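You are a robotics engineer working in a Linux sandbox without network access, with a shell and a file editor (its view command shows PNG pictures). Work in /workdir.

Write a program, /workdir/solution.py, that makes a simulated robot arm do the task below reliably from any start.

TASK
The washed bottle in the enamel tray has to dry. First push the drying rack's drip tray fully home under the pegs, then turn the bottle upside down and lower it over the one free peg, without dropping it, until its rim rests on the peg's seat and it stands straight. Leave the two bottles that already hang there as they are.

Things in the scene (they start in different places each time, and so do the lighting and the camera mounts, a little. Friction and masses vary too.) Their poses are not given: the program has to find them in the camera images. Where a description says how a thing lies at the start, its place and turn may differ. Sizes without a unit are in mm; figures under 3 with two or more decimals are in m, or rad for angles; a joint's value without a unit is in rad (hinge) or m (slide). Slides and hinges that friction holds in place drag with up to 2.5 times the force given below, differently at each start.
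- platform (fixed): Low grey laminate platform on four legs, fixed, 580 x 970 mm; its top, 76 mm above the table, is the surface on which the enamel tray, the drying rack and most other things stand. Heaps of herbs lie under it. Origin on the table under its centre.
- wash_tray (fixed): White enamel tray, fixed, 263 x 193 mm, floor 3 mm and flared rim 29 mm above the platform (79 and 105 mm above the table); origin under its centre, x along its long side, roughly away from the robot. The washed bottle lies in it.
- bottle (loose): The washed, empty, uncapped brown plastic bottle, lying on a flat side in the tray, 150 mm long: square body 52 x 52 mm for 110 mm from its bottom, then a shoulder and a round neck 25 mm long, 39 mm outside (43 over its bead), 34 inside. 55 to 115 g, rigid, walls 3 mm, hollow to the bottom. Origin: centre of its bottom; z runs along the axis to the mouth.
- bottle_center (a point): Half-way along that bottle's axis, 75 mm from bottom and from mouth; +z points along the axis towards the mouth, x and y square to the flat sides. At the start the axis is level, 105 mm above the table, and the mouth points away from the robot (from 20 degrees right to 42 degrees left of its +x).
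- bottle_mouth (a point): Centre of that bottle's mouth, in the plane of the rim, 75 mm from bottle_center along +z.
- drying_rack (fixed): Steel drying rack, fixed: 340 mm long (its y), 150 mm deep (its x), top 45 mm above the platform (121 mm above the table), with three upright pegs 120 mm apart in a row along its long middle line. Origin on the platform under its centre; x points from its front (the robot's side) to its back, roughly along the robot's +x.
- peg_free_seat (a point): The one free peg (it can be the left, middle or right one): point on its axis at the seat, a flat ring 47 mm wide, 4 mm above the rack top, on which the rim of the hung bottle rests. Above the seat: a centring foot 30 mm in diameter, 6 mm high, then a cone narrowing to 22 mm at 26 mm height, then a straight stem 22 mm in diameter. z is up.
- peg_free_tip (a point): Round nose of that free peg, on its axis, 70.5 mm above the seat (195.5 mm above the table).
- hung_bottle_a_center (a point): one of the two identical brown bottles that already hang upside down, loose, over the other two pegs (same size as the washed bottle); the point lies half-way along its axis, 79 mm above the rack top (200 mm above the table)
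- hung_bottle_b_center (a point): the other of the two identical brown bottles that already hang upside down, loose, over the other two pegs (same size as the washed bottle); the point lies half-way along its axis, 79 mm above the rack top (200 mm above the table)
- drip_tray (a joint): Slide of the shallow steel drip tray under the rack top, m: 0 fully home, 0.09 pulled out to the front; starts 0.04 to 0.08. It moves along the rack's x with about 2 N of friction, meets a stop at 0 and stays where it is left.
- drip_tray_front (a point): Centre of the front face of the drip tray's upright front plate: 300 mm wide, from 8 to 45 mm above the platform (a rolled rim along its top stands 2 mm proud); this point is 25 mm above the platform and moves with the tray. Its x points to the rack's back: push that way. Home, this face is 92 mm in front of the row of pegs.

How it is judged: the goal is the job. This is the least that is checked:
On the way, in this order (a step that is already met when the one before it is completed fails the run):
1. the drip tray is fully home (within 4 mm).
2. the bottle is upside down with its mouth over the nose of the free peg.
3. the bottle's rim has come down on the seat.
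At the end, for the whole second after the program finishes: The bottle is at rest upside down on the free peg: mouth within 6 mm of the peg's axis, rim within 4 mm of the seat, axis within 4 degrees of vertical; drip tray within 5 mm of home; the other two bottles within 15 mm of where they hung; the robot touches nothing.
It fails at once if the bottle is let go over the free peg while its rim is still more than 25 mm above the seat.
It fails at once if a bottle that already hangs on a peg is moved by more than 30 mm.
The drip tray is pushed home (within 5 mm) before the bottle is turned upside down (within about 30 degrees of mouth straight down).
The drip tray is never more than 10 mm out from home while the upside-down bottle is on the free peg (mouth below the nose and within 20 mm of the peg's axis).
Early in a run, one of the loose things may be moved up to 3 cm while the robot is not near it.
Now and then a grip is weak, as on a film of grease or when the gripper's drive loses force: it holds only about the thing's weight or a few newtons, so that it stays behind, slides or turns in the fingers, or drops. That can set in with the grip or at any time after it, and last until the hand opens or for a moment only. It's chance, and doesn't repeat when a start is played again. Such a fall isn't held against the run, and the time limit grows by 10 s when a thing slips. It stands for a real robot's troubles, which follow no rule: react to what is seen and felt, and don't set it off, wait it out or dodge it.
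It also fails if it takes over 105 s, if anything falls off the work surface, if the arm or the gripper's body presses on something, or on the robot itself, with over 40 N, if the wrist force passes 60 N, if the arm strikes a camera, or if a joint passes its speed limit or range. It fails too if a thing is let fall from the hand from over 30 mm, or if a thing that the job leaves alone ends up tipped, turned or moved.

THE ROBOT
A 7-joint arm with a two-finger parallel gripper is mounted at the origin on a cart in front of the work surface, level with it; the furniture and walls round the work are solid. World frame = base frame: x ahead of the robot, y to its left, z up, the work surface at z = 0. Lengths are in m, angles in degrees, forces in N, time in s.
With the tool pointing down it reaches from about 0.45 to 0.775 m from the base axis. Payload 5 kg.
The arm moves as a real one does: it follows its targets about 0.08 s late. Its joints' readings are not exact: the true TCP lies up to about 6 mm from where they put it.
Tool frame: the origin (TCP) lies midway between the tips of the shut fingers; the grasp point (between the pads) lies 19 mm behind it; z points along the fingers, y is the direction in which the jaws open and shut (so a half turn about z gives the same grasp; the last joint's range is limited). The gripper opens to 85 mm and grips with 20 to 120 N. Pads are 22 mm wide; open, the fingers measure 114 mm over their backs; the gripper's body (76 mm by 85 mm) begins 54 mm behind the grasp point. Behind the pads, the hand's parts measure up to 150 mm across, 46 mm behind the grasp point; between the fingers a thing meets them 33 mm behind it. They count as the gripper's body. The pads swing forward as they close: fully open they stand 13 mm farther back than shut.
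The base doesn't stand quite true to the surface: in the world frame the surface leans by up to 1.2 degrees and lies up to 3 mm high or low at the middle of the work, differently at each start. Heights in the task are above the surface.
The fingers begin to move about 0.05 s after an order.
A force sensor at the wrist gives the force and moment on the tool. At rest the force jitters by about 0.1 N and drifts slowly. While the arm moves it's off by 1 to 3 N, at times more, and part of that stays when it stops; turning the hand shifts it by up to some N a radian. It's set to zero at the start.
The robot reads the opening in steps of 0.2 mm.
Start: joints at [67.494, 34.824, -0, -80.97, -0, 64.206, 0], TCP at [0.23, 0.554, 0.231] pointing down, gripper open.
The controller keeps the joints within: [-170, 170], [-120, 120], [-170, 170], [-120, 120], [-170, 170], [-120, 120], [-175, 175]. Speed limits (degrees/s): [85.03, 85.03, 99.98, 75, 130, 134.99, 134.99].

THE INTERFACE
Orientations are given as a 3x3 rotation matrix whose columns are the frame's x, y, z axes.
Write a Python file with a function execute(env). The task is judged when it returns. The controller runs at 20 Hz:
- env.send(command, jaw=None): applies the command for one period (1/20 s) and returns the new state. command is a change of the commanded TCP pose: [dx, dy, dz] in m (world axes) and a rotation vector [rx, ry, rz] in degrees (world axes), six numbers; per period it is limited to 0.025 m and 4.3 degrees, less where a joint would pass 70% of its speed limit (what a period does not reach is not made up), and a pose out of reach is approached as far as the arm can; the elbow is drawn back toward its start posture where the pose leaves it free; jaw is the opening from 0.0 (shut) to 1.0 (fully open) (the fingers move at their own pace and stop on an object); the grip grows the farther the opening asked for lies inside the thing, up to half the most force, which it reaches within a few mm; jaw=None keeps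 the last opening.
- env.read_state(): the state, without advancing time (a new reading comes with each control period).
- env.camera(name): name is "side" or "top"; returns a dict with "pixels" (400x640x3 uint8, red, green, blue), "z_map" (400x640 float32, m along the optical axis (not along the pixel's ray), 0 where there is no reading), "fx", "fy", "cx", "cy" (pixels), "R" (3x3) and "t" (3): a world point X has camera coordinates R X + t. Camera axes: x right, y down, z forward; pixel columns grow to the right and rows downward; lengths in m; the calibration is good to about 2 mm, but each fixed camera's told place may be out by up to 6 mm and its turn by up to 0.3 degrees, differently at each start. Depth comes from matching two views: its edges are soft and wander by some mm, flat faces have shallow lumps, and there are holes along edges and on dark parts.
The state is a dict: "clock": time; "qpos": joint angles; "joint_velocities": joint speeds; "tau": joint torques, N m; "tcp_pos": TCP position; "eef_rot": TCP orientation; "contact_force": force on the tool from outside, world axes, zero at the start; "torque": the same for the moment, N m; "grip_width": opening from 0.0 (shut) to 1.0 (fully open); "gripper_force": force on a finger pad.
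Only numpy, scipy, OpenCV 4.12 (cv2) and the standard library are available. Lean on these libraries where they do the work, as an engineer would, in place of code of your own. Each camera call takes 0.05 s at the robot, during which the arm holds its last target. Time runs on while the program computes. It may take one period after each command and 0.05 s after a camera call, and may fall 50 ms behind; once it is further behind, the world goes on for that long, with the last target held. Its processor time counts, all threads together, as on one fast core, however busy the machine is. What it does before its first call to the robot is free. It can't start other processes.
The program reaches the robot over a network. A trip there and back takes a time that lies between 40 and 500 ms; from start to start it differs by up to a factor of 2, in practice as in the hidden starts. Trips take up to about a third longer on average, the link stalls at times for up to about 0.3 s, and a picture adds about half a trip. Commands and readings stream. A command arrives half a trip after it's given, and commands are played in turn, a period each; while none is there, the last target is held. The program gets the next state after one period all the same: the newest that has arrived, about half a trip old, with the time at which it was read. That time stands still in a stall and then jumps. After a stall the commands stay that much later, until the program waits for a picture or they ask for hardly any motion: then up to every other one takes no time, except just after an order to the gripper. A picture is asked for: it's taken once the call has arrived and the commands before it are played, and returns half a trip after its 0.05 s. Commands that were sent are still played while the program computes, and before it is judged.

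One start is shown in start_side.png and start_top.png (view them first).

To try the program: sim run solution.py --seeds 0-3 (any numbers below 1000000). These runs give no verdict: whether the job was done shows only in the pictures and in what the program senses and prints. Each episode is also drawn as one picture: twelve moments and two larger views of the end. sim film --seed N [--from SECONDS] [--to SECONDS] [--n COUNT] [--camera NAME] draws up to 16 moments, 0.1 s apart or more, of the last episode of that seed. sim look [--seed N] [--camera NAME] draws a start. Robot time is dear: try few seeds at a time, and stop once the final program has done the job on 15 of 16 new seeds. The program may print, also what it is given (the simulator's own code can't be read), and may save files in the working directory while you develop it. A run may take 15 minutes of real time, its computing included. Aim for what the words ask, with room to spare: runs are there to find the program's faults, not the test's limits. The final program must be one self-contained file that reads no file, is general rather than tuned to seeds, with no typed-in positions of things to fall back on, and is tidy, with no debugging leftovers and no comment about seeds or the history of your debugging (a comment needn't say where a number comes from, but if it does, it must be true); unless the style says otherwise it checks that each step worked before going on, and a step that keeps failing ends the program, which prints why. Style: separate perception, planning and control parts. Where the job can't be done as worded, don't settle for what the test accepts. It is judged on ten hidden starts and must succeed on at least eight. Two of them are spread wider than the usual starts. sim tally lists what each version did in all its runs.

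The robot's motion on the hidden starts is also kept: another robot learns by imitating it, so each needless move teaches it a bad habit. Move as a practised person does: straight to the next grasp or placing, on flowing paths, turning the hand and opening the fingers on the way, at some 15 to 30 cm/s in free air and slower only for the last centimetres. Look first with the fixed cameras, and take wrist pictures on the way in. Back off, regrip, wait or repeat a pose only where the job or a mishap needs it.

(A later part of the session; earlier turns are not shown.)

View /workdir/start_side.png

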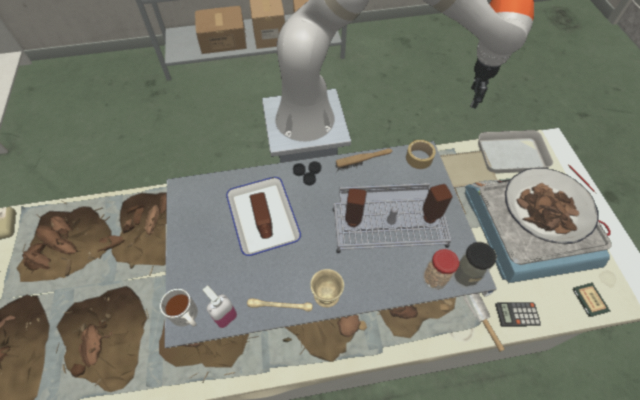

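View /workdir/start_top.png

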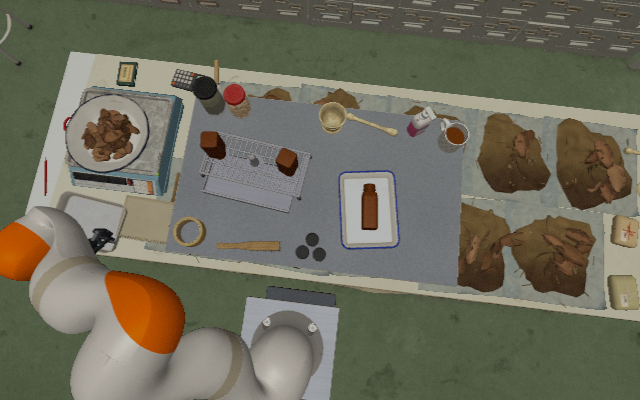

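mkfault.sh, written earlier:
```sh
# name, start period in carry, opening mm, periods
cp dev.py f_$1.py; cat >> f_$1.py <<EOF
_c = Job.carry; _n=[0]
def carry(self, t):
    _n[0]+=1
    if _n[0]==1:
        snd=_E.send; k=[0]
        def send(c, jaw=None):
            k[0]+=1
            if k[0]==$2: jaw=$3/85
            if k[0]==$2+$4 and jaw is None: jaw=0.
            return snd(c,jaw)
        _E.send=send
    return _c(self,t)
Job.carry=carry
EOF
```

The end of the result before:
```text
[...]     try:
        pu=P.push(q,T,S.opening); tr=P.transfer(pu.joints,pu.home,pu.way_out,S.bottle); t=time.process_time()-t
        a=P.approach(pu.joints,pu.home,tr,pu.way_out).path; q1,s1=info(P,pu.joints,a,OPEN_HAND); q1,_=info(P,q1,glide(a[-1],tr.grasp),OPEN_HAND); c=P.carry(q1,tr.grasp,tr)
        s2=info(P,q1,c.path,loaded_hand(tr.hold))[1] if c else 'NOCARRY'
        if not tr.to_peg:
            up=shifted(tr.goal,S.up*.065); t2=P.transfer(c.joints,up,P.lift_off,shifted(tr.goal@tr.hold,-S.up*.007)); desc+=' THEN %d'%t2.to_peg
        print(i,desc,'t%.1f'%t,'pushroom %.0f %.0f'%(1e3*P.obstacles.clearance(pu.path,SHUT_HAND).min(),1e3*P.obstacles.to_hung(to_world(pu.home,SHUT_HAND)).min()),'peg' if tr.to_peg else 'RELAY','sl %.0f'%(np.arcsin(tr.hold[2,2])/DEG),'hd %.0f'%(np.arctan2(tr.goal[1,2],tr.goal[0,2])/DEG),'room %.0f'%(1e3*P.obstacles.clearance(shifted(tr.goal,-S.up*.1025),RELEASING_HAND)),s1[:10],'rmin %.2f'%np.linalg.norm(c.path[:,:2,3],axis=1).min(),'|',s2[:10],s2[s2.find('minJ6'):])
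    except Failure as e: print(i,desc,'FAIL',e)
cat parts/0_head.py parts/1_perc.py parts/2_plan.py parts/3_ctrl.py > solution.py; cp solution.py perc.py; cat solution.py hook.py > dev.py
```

```bash
cd /workdir && sed -n 205,262p parts/2_plan.py; cat t4.py; cat mkfault.sh; cat hook.py; nproc; sim tally
```

```bash
cd /workdir && cat parts/1_perc.py
```

```text
        tops = np.zeros(shape)
        np.maximum.at(tops, tuple(cells[inside].T), cloud[inside, 2] + self.THIN_RIMS)
        levels = np.arange(0, tops.max() + self.RANGE + self.CELL, self.CELL)
        flat = np.array([cv2.distanceTransform((tops < z).astype(np.uint8), cv2.DIST_L2, 5)
                         for z in levels])
        reach = int(round(self.RANGE / self.CELL))
        flat = np.minimum(flat, reach) ** 2
        field = flat.copy()
        for k in range(1, reach):
            np.minimum(field[k:], flat[:-k] + k * k, out=field[k:])
        self.field = (np.sqrt(field) * self.CELL).transpose(1, 2, 0)

    def to_hung(self, points):
        return np.minimum(*(bottle_distance(to_local(b, points)) for b in self.scene.rack.hung))

    def to_things(self, points):
        cells = np.moveaxis((points - self.low) / self.CELL, -1, 0)
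        return ndimage.map_coordinates(self.field, cells, order=1, cval=self.RANGE)

    def clearance(self, poses, shape):
        """Least distance of a shape (points in the moving frame) at each of the poses."""
        points = to_world(poses, shape)
        to_base = np.hypot(points[..., 0], points[..., 1]) - BASE_RADIUS
        return np.minimum.reduce([self.to_things(points), self.to_hung(points), to_base,
                                  self.scene.height(points)]).min(-1)


@dataclass
class Route:
    path: np.ndarray
    joints: np.ndarray      # at its end
    cost: float             # about its time in seconds


@dataclass
class Push:
    path: np.ndarray        # ends PUSH_GAP in front of the plate
    direction: np.ndarray
    opening: float
    home: np.ndarray        # tool pose with the tray at its stop
    joints: np.ndarray
    way_out: np.ndarray


@dataclass
class Transfer:
    hold: np.ndarray        # the bottle's pose in the tool frame
    opening: float          # of the fingers on the way in
    bottle: np.ndarray      # where the bottle is taken from
    goal: np.ndarray        # tool pose at the end of the carry
    to_peg: bool            # False: the bottle is only laid down where it can be gripped better

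    @property
    def grasp(self):
        return self.bottle @ np.linalg.inv(self.hold)


class Planner:
from perc import *
import time,sys
from viz import load
np.set_printoptions(precision=0,suppress=True,linewidth=220)
def info(P,q,path,shape):
    s=schedule(q,path); j,ok=track(q,s[None],len(s)*.05); j=j[0]/DEG
    return j[-1]*DEG,'T %.1f ok %d end %s |max| %s minJ6 %.0f vmax %.2f zmax %.2f cl %.0f'%(len(s)*.05,ok[0],j[-1],abs(j).max(0),abs(j[:,5]).min(),(abs(np.diff(j,axis=0))*20*DEG/JOINT_SPEED*.55).max(),s[:,2,3].max(),1e3*P.obstacles.clearance(s[len(s)//4:-len(s)//4],shape).min())
if __name__=='__main__':
  for i in range(12):
    d=load(i); t=time.process_time(); S=Scene({n:d[n] for n in CAMERAS},frame(d['state']['tcp_pos'],[0,0,-1],[1,0,0])); b=S.bottle; o=S.tray_opening(S.first); t1=time.process_time()
    P=Planner(S); t2=time.process_time(); q=d['state']['qpos']*DEG; T=np.eye(4); T[:3]=forward(q[None])[0][0]
    pu=P.push(q,T,o); t3=time.process_time(); tr=P.transfer(pu.joints,pu.home,pu.way_out,b); t4=time.process_time()
    print(i,'t %.2f %.2f %.2f %.2f'%(t1-t,t2-t1,t3-t2,t4-t3),'seat',S.rack.seat*1e3,'open %.1f'%(o*1e3),'h %.1f'%(1e3*S.height(b[:3,3])),'pushat',to_local(S.rack.pose,pu.home[None,:3,3])*1e3,pu.home[:3,2]*57,'peg' if tr.to_peg else 'RELAY','slant %.0f'%(np.arcsin(tr.hold[2,2])/DEG),'head %.0f'%(np.arctan2(tr.goal[1,2],tr.goal[0,2])/DEG),'room %.0f'%(1e3*P.obstacles.clearance(shifted(tr.goal,-S.up*.0925),RELEASING_HAND)),'groom %.0f'%(1e3*P.obstacles.clearance(tr.grasp,HOLDING_HAND)))
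    print('    push ',info(P,q,pu.path,SHUT_HAND)[1]); a=P.approach(pu.joints,pu.home,tr,pu.way_out).path; q,s=info(P,pu.joints,a,OPEN_HAND); print('    appr ',s)
    q,s=info(P,q,glide(a[-1],tr.grasp),OPEN_HAND); c=P.carry(q,tr.grasp,tr).path; print('    carry',info(P,q,c,loaded_hand(tr.hold))[1])
# name, start period in carry, opening mm, periods
cp dev.py f_$1.py; cat >> f_$1.py <<EOF
_c = Job.carry; _n=[0]
def carry(self, t):
    _n[0]+=1
    if _n[0]==1:
        snd=_E.send; k=[0]
        def send(c, jaw=None):
            k[0]+=1
            if k[0]==$2: jaw=$3/85
            if k[0]==$2+$4 and jaw is None: jaw=0.
            return snd(c,jaw)
        _E.send=send
    return _c(self,t)
Job.carry=carry
EOF


# ---- development logging ----
import pickle as _pk
_execute = execute
class _Env:
    def __init__(s, env): s.env, s.log, s.pics, s.ev = env, [], [], []
    def read_state(s): return s.env.read_state()
    def send(s, c, jaw=None):
        st = s.env.send(c, jaw); s.log.append((np.array(c), jaw, st)); return st
    def camera(s, n):
        p = s.env.camera(n); s.pics.append((n, len(s.log), p, s.env.read_state())); return p
def _trace(cls, name, show=None):
    f = getattr(cls, name)
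    def g(self, *a, **k):
        i0 = len(_E.log)
        try: r = f(self, *a, **k)
        except Exception as e:
            print('  ', name, 'raised', repr(e), i0, len(_E.log)); raise
        F = [np.linalg.norm(l[2]['contact_force']) for l in _E.log[i0:]] or [0]
        t = _E.read_state()['clock']
        print('   %5.1f %s [%d:%d] Fmax %.0f %s' % (t, name, i0, len(_E.log), max(F), show(self, r, *a, **k) if show else ''))
        return r
    setattr(cls, name, g)
np.set_printoptions(precision=1, suppress=True, linewidth=200)
def _press(s, r, d, free, limit, **k):
    return 'reached %s free %.1f F %s %s' % (r and round(r*1e3, 1), free(0)*1e3, s.force, 'touch %.1f open %.1f' % (free.untouched*1e3, free.opening*1e3) if hasattr(free, 'opening') else '')
_trace(Robot, 'press', _press)
_trace(Planner, 'transfer', lambda s, r, *a: 'peg %d slant %.0f head %.0f' % (r.to_peg, np.arcsin(r.hold[2,2])/DEG, np.arctan2(r.goal[1,2], r.goal[0,2])/DEG))
_trace(Job, 'reach', lambda s, r, t, w: 'moved %s' % ((r.bottle - t.bottle)[:3, 3]*1e3))
_trace(Job, 'pick', lambda s, r, t: 'w %.1f pad %.0f' % (s.robot.opening*1e3, s.robot.pad_force))
_trace(Job, 'carry', lambda s, r, t: 'w %.1f pad %.0f q %s' % (s.robot.opening*1e3, s.robot.pad_force, s.robot.joints/DEG))
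_trace(Job, 'see_held', lambda s, r, h: 'mouth-seat %s tilt %.1f' % ((point(r, z=.15) - s.rack.seat) @ s.rack.pose[:3,:3]*1e3, angle_between(r[:3,2], -s.up)/DEG))
_trace(Scene, 'find_bottle_on_peg', lambda s, r, v: r is not None and 'mouth-seat %s tilt %.1f' % ((point(r, z=.15) - s.rack.seat) @ s.rack.pose[:3,:3]*1e3, angle_between(r[:3,2], -s.up)/DEG))
_trace(Job, 'locate', lambda s, r, v: 'mouth-seat %s tilt %.1f' % ((point(r, z=.15) - s.rack.seat) @ s.rack.pose[:3,:3]*1e3, angle_between(r[:3,2], -s.up)/DEG))
_trace(Scene, 'tray_opening', lambda s, r, v: '%.1f' % (r*1e3))
_trace(Job, 'withdraw')
def execute(env):
    global _E
    _E = _Env(env)
    try: _execute(_E)
    finally:
        k = int(_E.pics[0][2]['t'][0]*1e6) % 100000
        print('log', k, 'min pad while held', min([l[2]['gripper_force'] for l in _E.log if abs(l[2]['grip_width']-.61) < .03][8:-8] or [0]))
        _pk.dump((_E.log, _E.pics), open('/workdir/log/r%d.pkl' % k, 'wb'))
4
versions 1-4: 15 runs
version 5, exp2.py: 1 runs, on seeds 2; peak wrist force 49 N, highest fall 0 mm, largest shift of a thing to be left alone 0 mm
version 6, dev.py: 8 runs, on seeds 3-10; peak wrist force 71 N, highest fall 0 mm, largest shift of a thing to be left alone 0 mm
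version 7, f_drop.py: 1 runs, on seeds 11; peak wrist force 22 N, highest fall 90 mm, largest shift of a thing to be left alone 0 mm
version 8, f_swing.py: 1 runs, on seeds 12; peak wrist force 23 N, highest fall 0 mm, largest shift of a thing to be left alone 0 mm
version 9, f_relay.py: 1 runs, on seeds 13; peak wrist force 51 N, highest fall 0 mm, largest shift of a thing to be left alone 0 mm
version 10, f_stay.py: 1 runs, on seeds 14; peak wrist force 66 N, highest fall 0 mm, largest shift of a thing to be left alone 0 mm
version 11, dev.py: 1 runs, on seeds 14; peak wrist force 23 N, highest fall 0 mm, largest shift of a thing to be left alone 2 mm
version 12, f_swing.py: 1 runs, on seeds 15; peak wrist force 26 N, highest fall 0 mm, largest shift of a thing to be left alone 0 mm
version 13, f_stay.py: 1 runs, on seeds 16; peak wrist force 24 N, highest fall 0 mm, largest shift of a thing to be left alone 0 mm
version 14, f_drop.py: 1 runs, on seeds 17; peak wrist force 60 N, highest fall 134 mm, largest shift of a thing to be left alone 0 mm
version 15, f_drop2.py: 1 runs, on seeds 18; peak wrist force 27 N, highest fall 0 mm, largest shift of a thing to be left alone 0 mm
version 16, f_drop.py: 1 runs, on seeds 17; peak wrist force 26 N, highest fall 137 mm, largest shift of a thing to be left alone 0 mm
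The program as it stands hasn't run.
```

```text

# ======================================================================================
# Perception
# ======================================================================================

CAMERAS = ("top", "side")
CONVEX_PARTS = (
    np.vstack([ring(0, BODY_HALF - BODY_CORNER, BODY_CORNER - 0.003), body_ring(0.003),
               body_ring(BODY_LENGTH), ring(0.119, 0.012, 0.012),
               ring(NECK_START, 0, NECK_RADIUS)]),
    np.vstack([ring(NECK_START, 0, NECK_RADIUS), ring(BOTTLE_LENGTH, 0, NECK_RADIUS)]),
)
GAMMA = 2.2     # edges are blurred in linear light
GOOD_FIT, FAIR_FIT, HELD_FIT = 0.6, 0.45, 0.3     # shares of the outline that must be seen
LYING_HEIGHT = BODY_HALF + 0.003    # of the axis of a bottle on the enamel tray's floor
# How far a fit may shift and turn a guessed pose, along the bottle's x, y and z.
HANGING = (0.05, 0.05, 1e-4, 0.1 * DEG, 0.1 * DEG, 1.0)
LYING = (3e-4, 0.02, 0.02, 1.0, 0.1 * DEG, 0.1 * DEG)
TUMBLED = (0.02, 0.02, 0.02, 0.3, 0.3, 1.0)
HELD = (0.01, 0.01, 0.01, 3 * DEG, 5 * DEG, 2 * DEG)
ON_PEG = (0.005, 0.005, 0.02, 3 * DEG, 3 * DEG, 1.0)


class View:
    """One picture with its points in the world. `fix` corrects the camera's told pose."""

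    def __init__(self, shot, fix=np.eye(4), grey=np.ones(3)):
        self.focal = np.array([shot["fx"], shot["fy"]])
        self.centre = np.array([shot["cx"], shot["cy"]])
        told = np.eye(4)
        told[:3, :3], told[:3, 3] = shot["R"].T, -shot["R"].T @ shot["t"]
        self.pose = fix @ told
        self.depth = depth = shot["z_map"]
        self.valid = depth > 0
        rows, cols = np.indices(depth.shape, dtype=np.float32)
        local = np.dstack([(cols - shot["cx"]) / shot["fx"] * depth,
                           (rows - shot["cy"]) / shot["fy"] * depth, depth])
        self.points = cv2.transform(local.astype(np.float32), self.pose[:3])
        self.colour = shot["pixels"].astype(np.float32) / grey.astype(np.float32)
        self.shade = (self.colour[..., 1] + self.colour[..., 2]) / 2
        red, green, blue = cv2.split(cv2.GaussianBlur(self.colour, (3, 3), 0))
        self.brown = ((red - green > 0.025) & (green - blue > -0.06)
                      & (green + blue < 1.45) & (red < 1.25))

    def project(self, points):
        local = to_local(self.pose, points)
        return local[:, :2] / local[:, 2:] * self.focal + self.centre

    def heights(self, level):
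        return cv2.transform(self.points, np.linalg.inv(level)[2:3])


def sample(image, pixels, order=1):
    return ndimage.map_coordinates(image, [pixels[..., 1], pixels[..., 0]], order=order,
                                   mode="nearest")


def long_axis(points):
    return np.linalg.svd(points - points.mean(0), full_matrices=False)[2][0]


def fit_platform(view):
    """The platform's top: a frame at its middle with z up, its outline (x, y), and a
    reference grey with the platform's brightness and the white enamel's tint."""
    points, valid = view.points[::2, ::2].astype(float), view.valid[::2, ::2]
    terms = np.dstack([points[..., :2], np.ones(valid.shape)])
    plane = np.array([0, 0, PLATFORM_TOP])
    for tolerance in (0.025, 0.012, 0.006, 0.005):
        flat = valid & (np.abs(terms @ plane - points[..., 2]) < tolerance)
        labels, count = ndimage.label(cv2.medianBlur(flat.astype(np.uint8), 3))
        if count == 0:
            raise Failure("the platform is not in view")
        top = flat & (labels == 1 + np.argmax(np.bincount(labels.ravel())[1:]))
        plane = np.linalg.lstsq(terms[top], points[top][:, 2], rcond=None)[0]
    outline = cv2.minAreaRect(points[top][:, :2].astype(np.float32))
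    middle = [*outline[0], plane @ [*outline[0], 1]]
    level = frame(middle, [-plane[0], -plane[1], 1], [1, 0, 0])
    hull = cv2.convexHull(cv2.findNonZero(top.astype(np.uint8)))
    inside = cv2.fillConvexPoly(np.zeros(top.shape, np.uint8), hull, 1) > 0
    colours = view.colour[::2, ::2][flat & inside]
    brightness = colours.mean(1)
    enamel = np.median(colours[brightness >= np.percentile(brightness, 98)], axis=0)
    return level, cv2.boxPoints(outline), enamel / enamel.mean() * np.median(brightness)


def outline_samples(view, bottle):
    """Points (bottle frame) on the bottle's outline in a view, with outward image normals."""
    hulls = []
    for part in CONVEX_PARTS:
        pixels = view.project(to_world(bottle, part))
        order = cv2.convexHull(pixels.astype(np.float32), returnPoints=False).ravel()
        step = np.roll(pixels[order], -1, axis=0) - pixels[order]
        normals = unit(step[:, ::-1] * [1, -1])
        hulls.append((part[order], pixels[order], np.linalg.norm(step, axis=1), normals))
    points, directions = [], []
    for (corners, _, lengths, normals), (_, other, _, other_normals) in zip(hulls, hulls[::-1]):
        marks = np.r_[0, np.cumsum(lengths)]
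        stops = np.arange(0.5, marks[-1], 1.0)
        edge = np.searchsorted(marks, stops) - 1
        share = ((stops - marks[edge]) / lengths[edge])[:, None]
        local = corners[edge] * (1 - share) + np.roll(corners, -1, axis=0)[edge] * share
        pixels = view.project(to_world(bottle, local))
        exposed = (pixels @ other_normals.T - np.sum(other * other_normals, 1)).max(1) > 0.1
        points.append(local[exposed])
        directions.append(normals[edge][exposed])
    return np.vstack(points), np.vstack(directions)


def match_outline(view, bottle, reach):
    """Search up to `reach` pixels across the model's outline for the brown bottle's edge.

    Returns the matched model points, their normals, the edges' pixels and the outline's length.
    """
    local, normals = outline_samples(view, bottle)
    pixels = view.project(to_world(bottle, local))
    offsets = np.arange(-reach - 2, reach + 2.1, 0.5)
    lines = pixels[:, None] + offsets[:, None] * normals[:, None]
    shade, brown = sample(view.shade, lines), sample(view.brown, lines, order=0)
    rise = np.where(brown[:, :-8] & ~brown[:, 8:], shade[:, 6:-2] - shade[:, 2:-6], 0)
    best = rise.argmax(1)
    found = rise.max(1) > 0.15
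    window = best[:, None] + np.arange(8)
    slope = np.maximum(np.take_along_axis(np.diff(shade ** GAMMA), window, 1), 0) + 1e-9
    offset = np.sum(slope * (offsets[window] + 0.25), 1) / slope.sum(1)
    return local[found], normals[found], (pixels + offset[:, None] * normals)[found], len(local)


def covered(view, bottle, margin):
    """Mask of the pixels that lie more than `margin` pixels inside the bottle's outline."""
    mask = np.zeros(view.valid.shape, np.uint8)
    for part in CONVEX_PARTS:
        hull = cv2.convexHull(np.round(view.project(to_world(bottle, part))).astype(np.int32))
        cv2.fillConvexPoly(mask, hull, 1)
    return cv2.erode(mask, np.ones((2 * margin + 1,) * 2, np.uint8)).astype(bool)


def fit_bottle(views, guess, spread):
    """Fit the bottle's outline and surface to the views; returns its pose and a 0..1 score.

    `spread` is the prior on shift and turn along the guess's axes, about its middle.
    """
    spread = np.asarray(spread, float)
    before, after = guess @ pose([0, 0, BOTTLE_LENGTH / 2]), pose([0, 0, -BOTTLE_LENGTH / 2])

    def placed(x):
        return before @ pose(x[:3], x[3:]) @ after

    def soft(error, independent):
        """Bounded errors, weighted as so many independent readings."""
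        return error / np.sqrt(1 + (error / 2) ** 2) * np.sqrt(independent / max(len(error), 1))

    def residuals(x, data, blur):
        bottle, parts = placed(x), [x / spread]
        for view, (local, normals, edges, _), surface in data:
            gaps = np.sum((view.project(to_world(bottle, local)) - edges) * normals, 1)
            parts.append(soft(gaps / (0.3 * blur), len(gaps) / 4))
            gaps = bottle_distance(to_local(bottle, surface))
            parts.append(soft(gaps / (0.003 * blur), min(len(gaps) / 10, 4)))
        return np.concatenate(parts)

    x = np.zeros(6)
    for reach, blur in ((6, 6), (3, 2.5), (1.5, 1)):
        data = [(view, match_outline(view, placed(x), reach),
                 view.points[covered(view, placed(x), 2) & view.brown & view.valid][::3])
                for view in views]
        x = least_squares(residuals, x, args=(data, blur), x_scale=[0.01] * 3 + [0.2] * 3,
                          ftol=1e-3, max_nfev=8).x
    bottle, scores = placed(x), []
    for view, (local, normals, edges, length), _ in data:
        gaps = np.sum((view.project(to_world(bottle, local)) - edges) * normals, 1)
        scores.append(np.sum(np.abs(gaps) < 0.8) / length)
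    return bottle, max(scores)


@dataclass
class Rack:
    pose: np.ndarray        # on the platform under the middle peg, x to the back, z up
    hung: list              # poses of the two hung bottles
    seat: np.ndarray        # centre of the free peg's seat


class Scene:
    """What the cameras tell about the work, in one frame shared by both of them."""

    def __init__(self, shots, tool):
        levels, outlines, self.grey = {}, {}, {}
        for name, shot in shots.items():
            levels[name], outlines[name], self.grey[name] = fit_platform(View(shot))
        self.outline = outlines["top"]
        self.level = self._common_level(list(levels.values()))
        self.up = self.level[:3, 2]
        self.fixed_tree = None
        self.fix = {name: self._laid_on_level(level) for name, level in levels.items()}
        guesses = self._register(shots)
        self.first = self.views(shots)
        *hung, self.bottle = (fit_bottle(self.first, guess, spread)[0]
                              for guess, spread in zip(guesses, (HANGING, HANGING, LYING)))
        self.rack = self._find_rack(hung)
        self.opening = self.tray_opening(self.first)
        self.fixed = self._fixed_points(tool)
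        self.fixed_tree = KDTree(self.fixed[::2], balanced_tree=False)

    def _register(self, shots):
        """Tie the cameras together sideways by the three bottles; returns their rough poses."""
        views = dict(zip(shots, self.views(shots)))
        hung = self._hung_guesses(views["top"])
        lying = self._best_fit([views["top"]], hung, self._lying_guesses)
        if lying is None:
            raise Failure("the washed bottle was not found")
        fits = {name: [fit_bottle([view], b, HANGING) for b in hung]
                + [fit_bottle([view], lying, LYING)] for name, view in views.items()}
        seen = {name: [bottle for bottle, _ in fits[name]] for name in shots}
        marks = {name: self._landmark(*bottles) for name, bottles in seen.items()}
        if (min(score for name in shots for _, score in fits[name]) < FAIR_FIT
                or angle_between(marks["top"][:3, 0], marks["side"][:3, 0]) > 1.5 * DEG):
            raise Failure("the two cameras do not agree on the bottles")
        mean = np.mean(list(marks.values()), axis=0)
        move = {name: frame(mean[:3, 3], self.up, mean[:3, 0]) @ np.linalg.inv(mark)
                for name, mark in marks.items()}
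        self.fix = {name: move[name] @ self.fix[name] for name in shots}
        return [move["top"] @ bottle for bottle in seen["top"]]

    def views(self, shots):
        return [View(shot, self.fix[name], self.grey[name]) for name, shot in shots.items()]

    def height(self, position):
        return (position - self.level[:3, 3]) @ self.up

    @staticmethod
    def _common_level(levels):
        """Mean of the cameras' planes, its height drawn towards the platform's known one."""
        mean = np.mean(levels, axis=0)
        mean[2, 3] += 0.7 * (PLATFORM_TOP - mean[2, 3])
        return frame(mean[:3, 3], mean[:3, 2], [1, 0, 0])

    def _laid_on_level(self, seen):
        """The small motion that lays one camera's platform plane on the common one."""
        return shifted(self.level, seen[:3, 3] - self.level[:3, 3]
                       - self.up * self.height(seen[:3, 3])) @ np.linalg.inv(seen)

    def _over_platform(self, points):
        return cv2.pointPolygonTest(self.outline, points[:, :2].mean(0).tolist(), False) > 0

    def _blobs(self, view, mask, least):
        """Point sets of the mask's connected parts over the platform, largest first."""
        count, labels, stats, _ = cv2.connectedComponentsWithStats(mask.astype(np.uint8))
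        blobs = [view.points[labels == k].astype(float) for k in range(1, count)
                 if stats[k, cv2.CC_STAT_AREA] >= least]
        return sorted(filter(self._over_platform, blobs), key=len, reverse=True)

    def _upright(self, points, height, sign):
        """An upright (sign 1) or inverted (-1) bottle squared up to the points' footprint."""
        footprint = to_local(self.level, points)[:, :2].astype(np.float32)
        centre, _, angle = cv2.minAreaRect(footprint)
        return self.level @ frame([*centre, height], [0, 0, sign],
                                  [np.cos(angle * DEG), np.sin(angle * DEG), 0])

    def _hung_guesses(self, view):
        top = SEAT_HEIGHT + BOTTLE_LENGTH
        mask = view.brown & view.valid & (np.abs(view.heights(self.level) - top) < 0.012)
        blobs = self._blobs(view, mask, 100)
        if len(blobs) < 2:
            raise Failure("the two hung bottles were not found")
        return [self._upright(blob, top, -1) for blob in blobs[:2]]

    def _landmark(self, hung_a, hung_b, lying):
        """A level frame between the hung bottles whose x axis points at the lying one."""
        middle = (hung_a[:3, 3] + hung_b[:3, 3]) / 2
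        return frame(middle, self.up, point(lying, z=BOTTLE_LENGTH / 2) - middle)

    def _find_rack(self, hung):
        right, left = sorted((b[:3, 3] - self.up * self.height(b[:3, 3]) for b in hung),
                             key=lambda foot: foot[1])
        pitches = np.linalg.norm(left - right) / PEG_PITCH
        if min(abs(pitches - 1), abs(pitches - 2)) > 0.1:
            raise Failure("the hung bottles do not match the row of pegs")
        pitch, between = unit(left - right) * PEG_PITCH, (left + right) / 2
        layouts = ([(between, between)] if pitches > 1.5 else
                   [(between + s * pitch / 2, between + s * pitch * 1.5) for s in (-1, 1)])
        cloud = np.vstack([view.points[view.valid] for view in self.first])

        def peg_points(layout):
            offset = cloud - layout[1].astype(np.float32)
            stem = offset[(np.abs(offset[:, 0]) < 0.018) & (np.abs(offset[:, 1]) < 0.018), 2]
            return np.sum(np.abs(stem - SEAT_HEIGHT - 0.7 * PEG_HEIGHT) < 0.4 * PEG_HEIGHT)

        middle, free = max(layouts, key=peg_points)
        if peg_points((middle, free)) < 15:
            raise Failure("the free peg was not found")
        return Rack(frame(middle, self.up, np.cross(pitch, self.up)), hung,
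                    free + self.up * SEAT_HEIGHT)

    def tray_opening(self, views):
        """How far the drip tray is out: from the foremost ridge in front of the pegs."""
        openings, steps = [], np.arange(0.105, -0.012, -0.001)
        across = np.linspace(-0.135, 0.135, 70)
        grid = np.stack(np.broadcast_arrays(-PLATE_HOME - steps[:, None], across, PLATE_TOP), -1)
        for view in views:
            pixels = view.project(to_world(self.rack.pose, grid.reshape(-1, 3)))
            heights = np.where(view.valid, view.heights(self.level), np.nan)
            heights = sample(heights, pixels).reshape(grid.shape[:2])
            heights = np.ma.masked_where(~(heights < PLATE_TOP + 0.015), heights)
            profile = np.ma.median(heights, axis=1).filled(PLATE_TOP)
            edge = 0.018
            first = np.argmax((profile[1:] > edge) & (profile[:-1] <= edge))
            openings.append(np.interp(edge, profile[first:first + 2], steps[first:first + 2]))
        return float(np.mean(openings)) - 0.001

    def _fixed_points(self, tool):
        """Points of what stands on and round the platform, less bottles, drip tray and hand."""
        clouds = []
        for view, other in zip(self.first, self.first[::-1]):
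            heights = view.heights(self.level)
            bottles = np.any([covered(view, b, 0) for b in self.rack.hung + [self.bottle]], axis=0)
            bottles = cv2.dilate(bottles.astype(np.uint8), np.ones((9, 9), np.uint8)) > 0
            raised = cv2.medianBlur((view.valid & (heights > 0.009)).astype(np.uint8), 3) > 0
            points = view.points[raised & view.valid & ~bottles & (heights < 0.2)]
            # Soft depth edges leave stray points in the air: the other camera sees past them.
            seen = sample(other.depth, other.project(points), order=0)
            clouds.append(points[seen < to_local(other.pose, points)[:, 2] + 0.015])
        cloud = np.vstack(clouds).astype(float)
        x, y, _ = to_local(self.rack.pose, cloud).T
        front = -PLATE_HOME - self.opening - 0.016
        drip_tray = (x > front) & (x < -PLATE_HOME) & (np.abs(y) < 0.165)
        hand = np.linalg.norm(cloud - point(tool, z=-0.07), axis=1) < 0.11
        bottles = np.min([bottle_distance(to_local(b, cloud))
                          for b in self.rack.hung + [self.bottle]], axis=0) < 0.012
        return cloud[~(drip_tray | hand | bottles)]

    def _loose_brown(self, view, hung, ceiling=0.23):
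        """Mask of brown points above the platform that belong to nothing known to stay put."""
        heights = view.heights(self.level)
        mask = view.brown & view.valid & (heights > 0.008) & (heights < ceiling)
        points = view.points[mask]
        loose = np.all([bottle_distance(to_local(b, points)) > 0.012 for b in hung], axis=0)
        if self.fixed_tree is not None:
            loose &= np.isinf(self.fixed_tree.query(points, distance_upper_bound=0.006)[0])
        mask[mask] = loose
        return mask

    def _both_ways(self, blob, centre, axis, spread):
        """Guesses with the mouth at either end of the blob, if it has the bottle's length."""
        ends = np.percentile((blob - centre) @ axis, [1, 99])
        if not 0.11 < np.ptp(ends) < 0.18:
            return []
        centre = centre + axis * ends.mean()
        return [(frame(centre - a * BOTTLE_LENGTH / 2, a, self.up), spread) for a in (axis, -axis)]

    def _lying_guesses(self, blob):
        heights = self.height(blob)
        top = np.percentile(heights, 85)
        if abs(top - LYING_HEIGHT - BODY_HALF) > 0.008:
            return []
        crest = blob[heights > top - 0.012]
        axis = np.cross(self.up, unit(np.cross(long_axis(crest), self.up)))
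        centre = crest.mean(0) + self.up * (LYING_HEIGHT - self.height(crest.mean(0)))
        return self._both_ways(blob, centre, axis, LYING)

    def _fallen_guesses(self, blob):
        """Guesses for a bottle that may lie, lean or stand."""
        guesses = self._lying_guesses(blob)
        guesses += self._both_ways(blob, blob.mean(0) - self.up * BODY_HALF * 0.7,
                                   long_axis(blob), TUMBLED)
        heights = self.height(blob)
        top = np.percentile(heights, 95)
        if top > BOTTLE_LENGTH - 0.015:
            crest = blob[heights > top - 0.05]
            guesses += [(self._upright(crest, top, -1), TUMBLED),
                        (self._upright(crest, top - BOTTLE_LENGTH, 1), TUMBLED)]
        return guesses

    def _best_fit(self, views, hung, guesses):
        """The bottle that best explains a brown blob; a lying one is preferred to a free fit."""
        fits = []
        for view in views:
            for blob in self._blobs(view, self._loose_brown(view, hung), 200):
                for guess, spread in guesses(blob):
                    bottle, score = fit_bottle(views, guess, spread)
                    fits.append((score + 0.1 * (spread is LYING), bottle))
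            score, bottle = max(fits, key=lambda fit: fit[0], default=(0, None))
            if score > GOOD_FIT:
                return bottle
        return None

    def refind_bottle(self, views, bottle):
        """The bottle's pose, updated if the views show that it now lies somewhere else."""
        seen = self._best_fit(views, self.rack.hung, self._lying_guesses)
        ends = np.array([[0, 0, 0], [0, 0, BOTTLE_LENGTH]])
        if seen is None or np.abs(to_world(seen, ends) - to_world(bottle, ends)).max() < 0.006:
            return bottle
        # Keep the same face of the square body as x, so that a planned grasp still applies.
        faces = [seen @ pose(rotvec=[0, 0, k * np.pi / 2]) for k in range(4)]
        return max(faces, key=lambda face: face[:3, 0] @ bottle[:3, 0])

    def find_bottle_on_peg(self, views):
        """The bottle if it is upside down over the free peg, or None."""
        top = self.rack.seat + self.up * BOTTLE_LENGTH
        guesses = [frame(top, -self.up, [np.cos(a), np.sin(a), 0]) for a in np.arange(3) * 30 * DEG]
        bottle, score = max((fit_bottle(views, guess, ON_PEG) for guess in guesses),
                            key=lambda fit: fit[1])
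        return bottle if score > FAIR_FIT else None

    def find_bottle(self, views):
        """The washed bottle however it rests, or None."""
        return self._best_fit(views, self.rack.hung, self._fallen_guesses)

    def find_held_bottle(self, views, tool, expected):
        """The bottle between the fingers, which may have slid or swung in them, or None."""
        pads = point(tool, z=-GRASP_POINT)
        cloud = np.vstack([view.points[self._loose_brown(view, self.rack.hung, 0.55)]
                           for view in views])
        cloud = cloud[np.linalg.norm(cloud - pads, axis=1) < BOTTLE_LENGTH + 0.02][::3]
        if len(cloud) < 30:
            return None
        swings = [pose(pads, tool[:3, 1] * a) @ shifted(expected, -pads)
                  for a in np.arange(-120, 121, 5) * DEG]
        guesses = np.array([T @ pose([0, 0, slide]) for T in swings
                            for slide in (0, -0.012, 0.012, -0.024, 0.024)])
        misfit = np.minimum(np.abs(bottle_distance(to_local(guesses, cloud))), 0.015).mean(1)
        guess = guesses[np.argmin(misfit)]
        bottle, score = fit_bottle(views, guess, HELD)
        return bottle if score > HELD_FIT else None
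```

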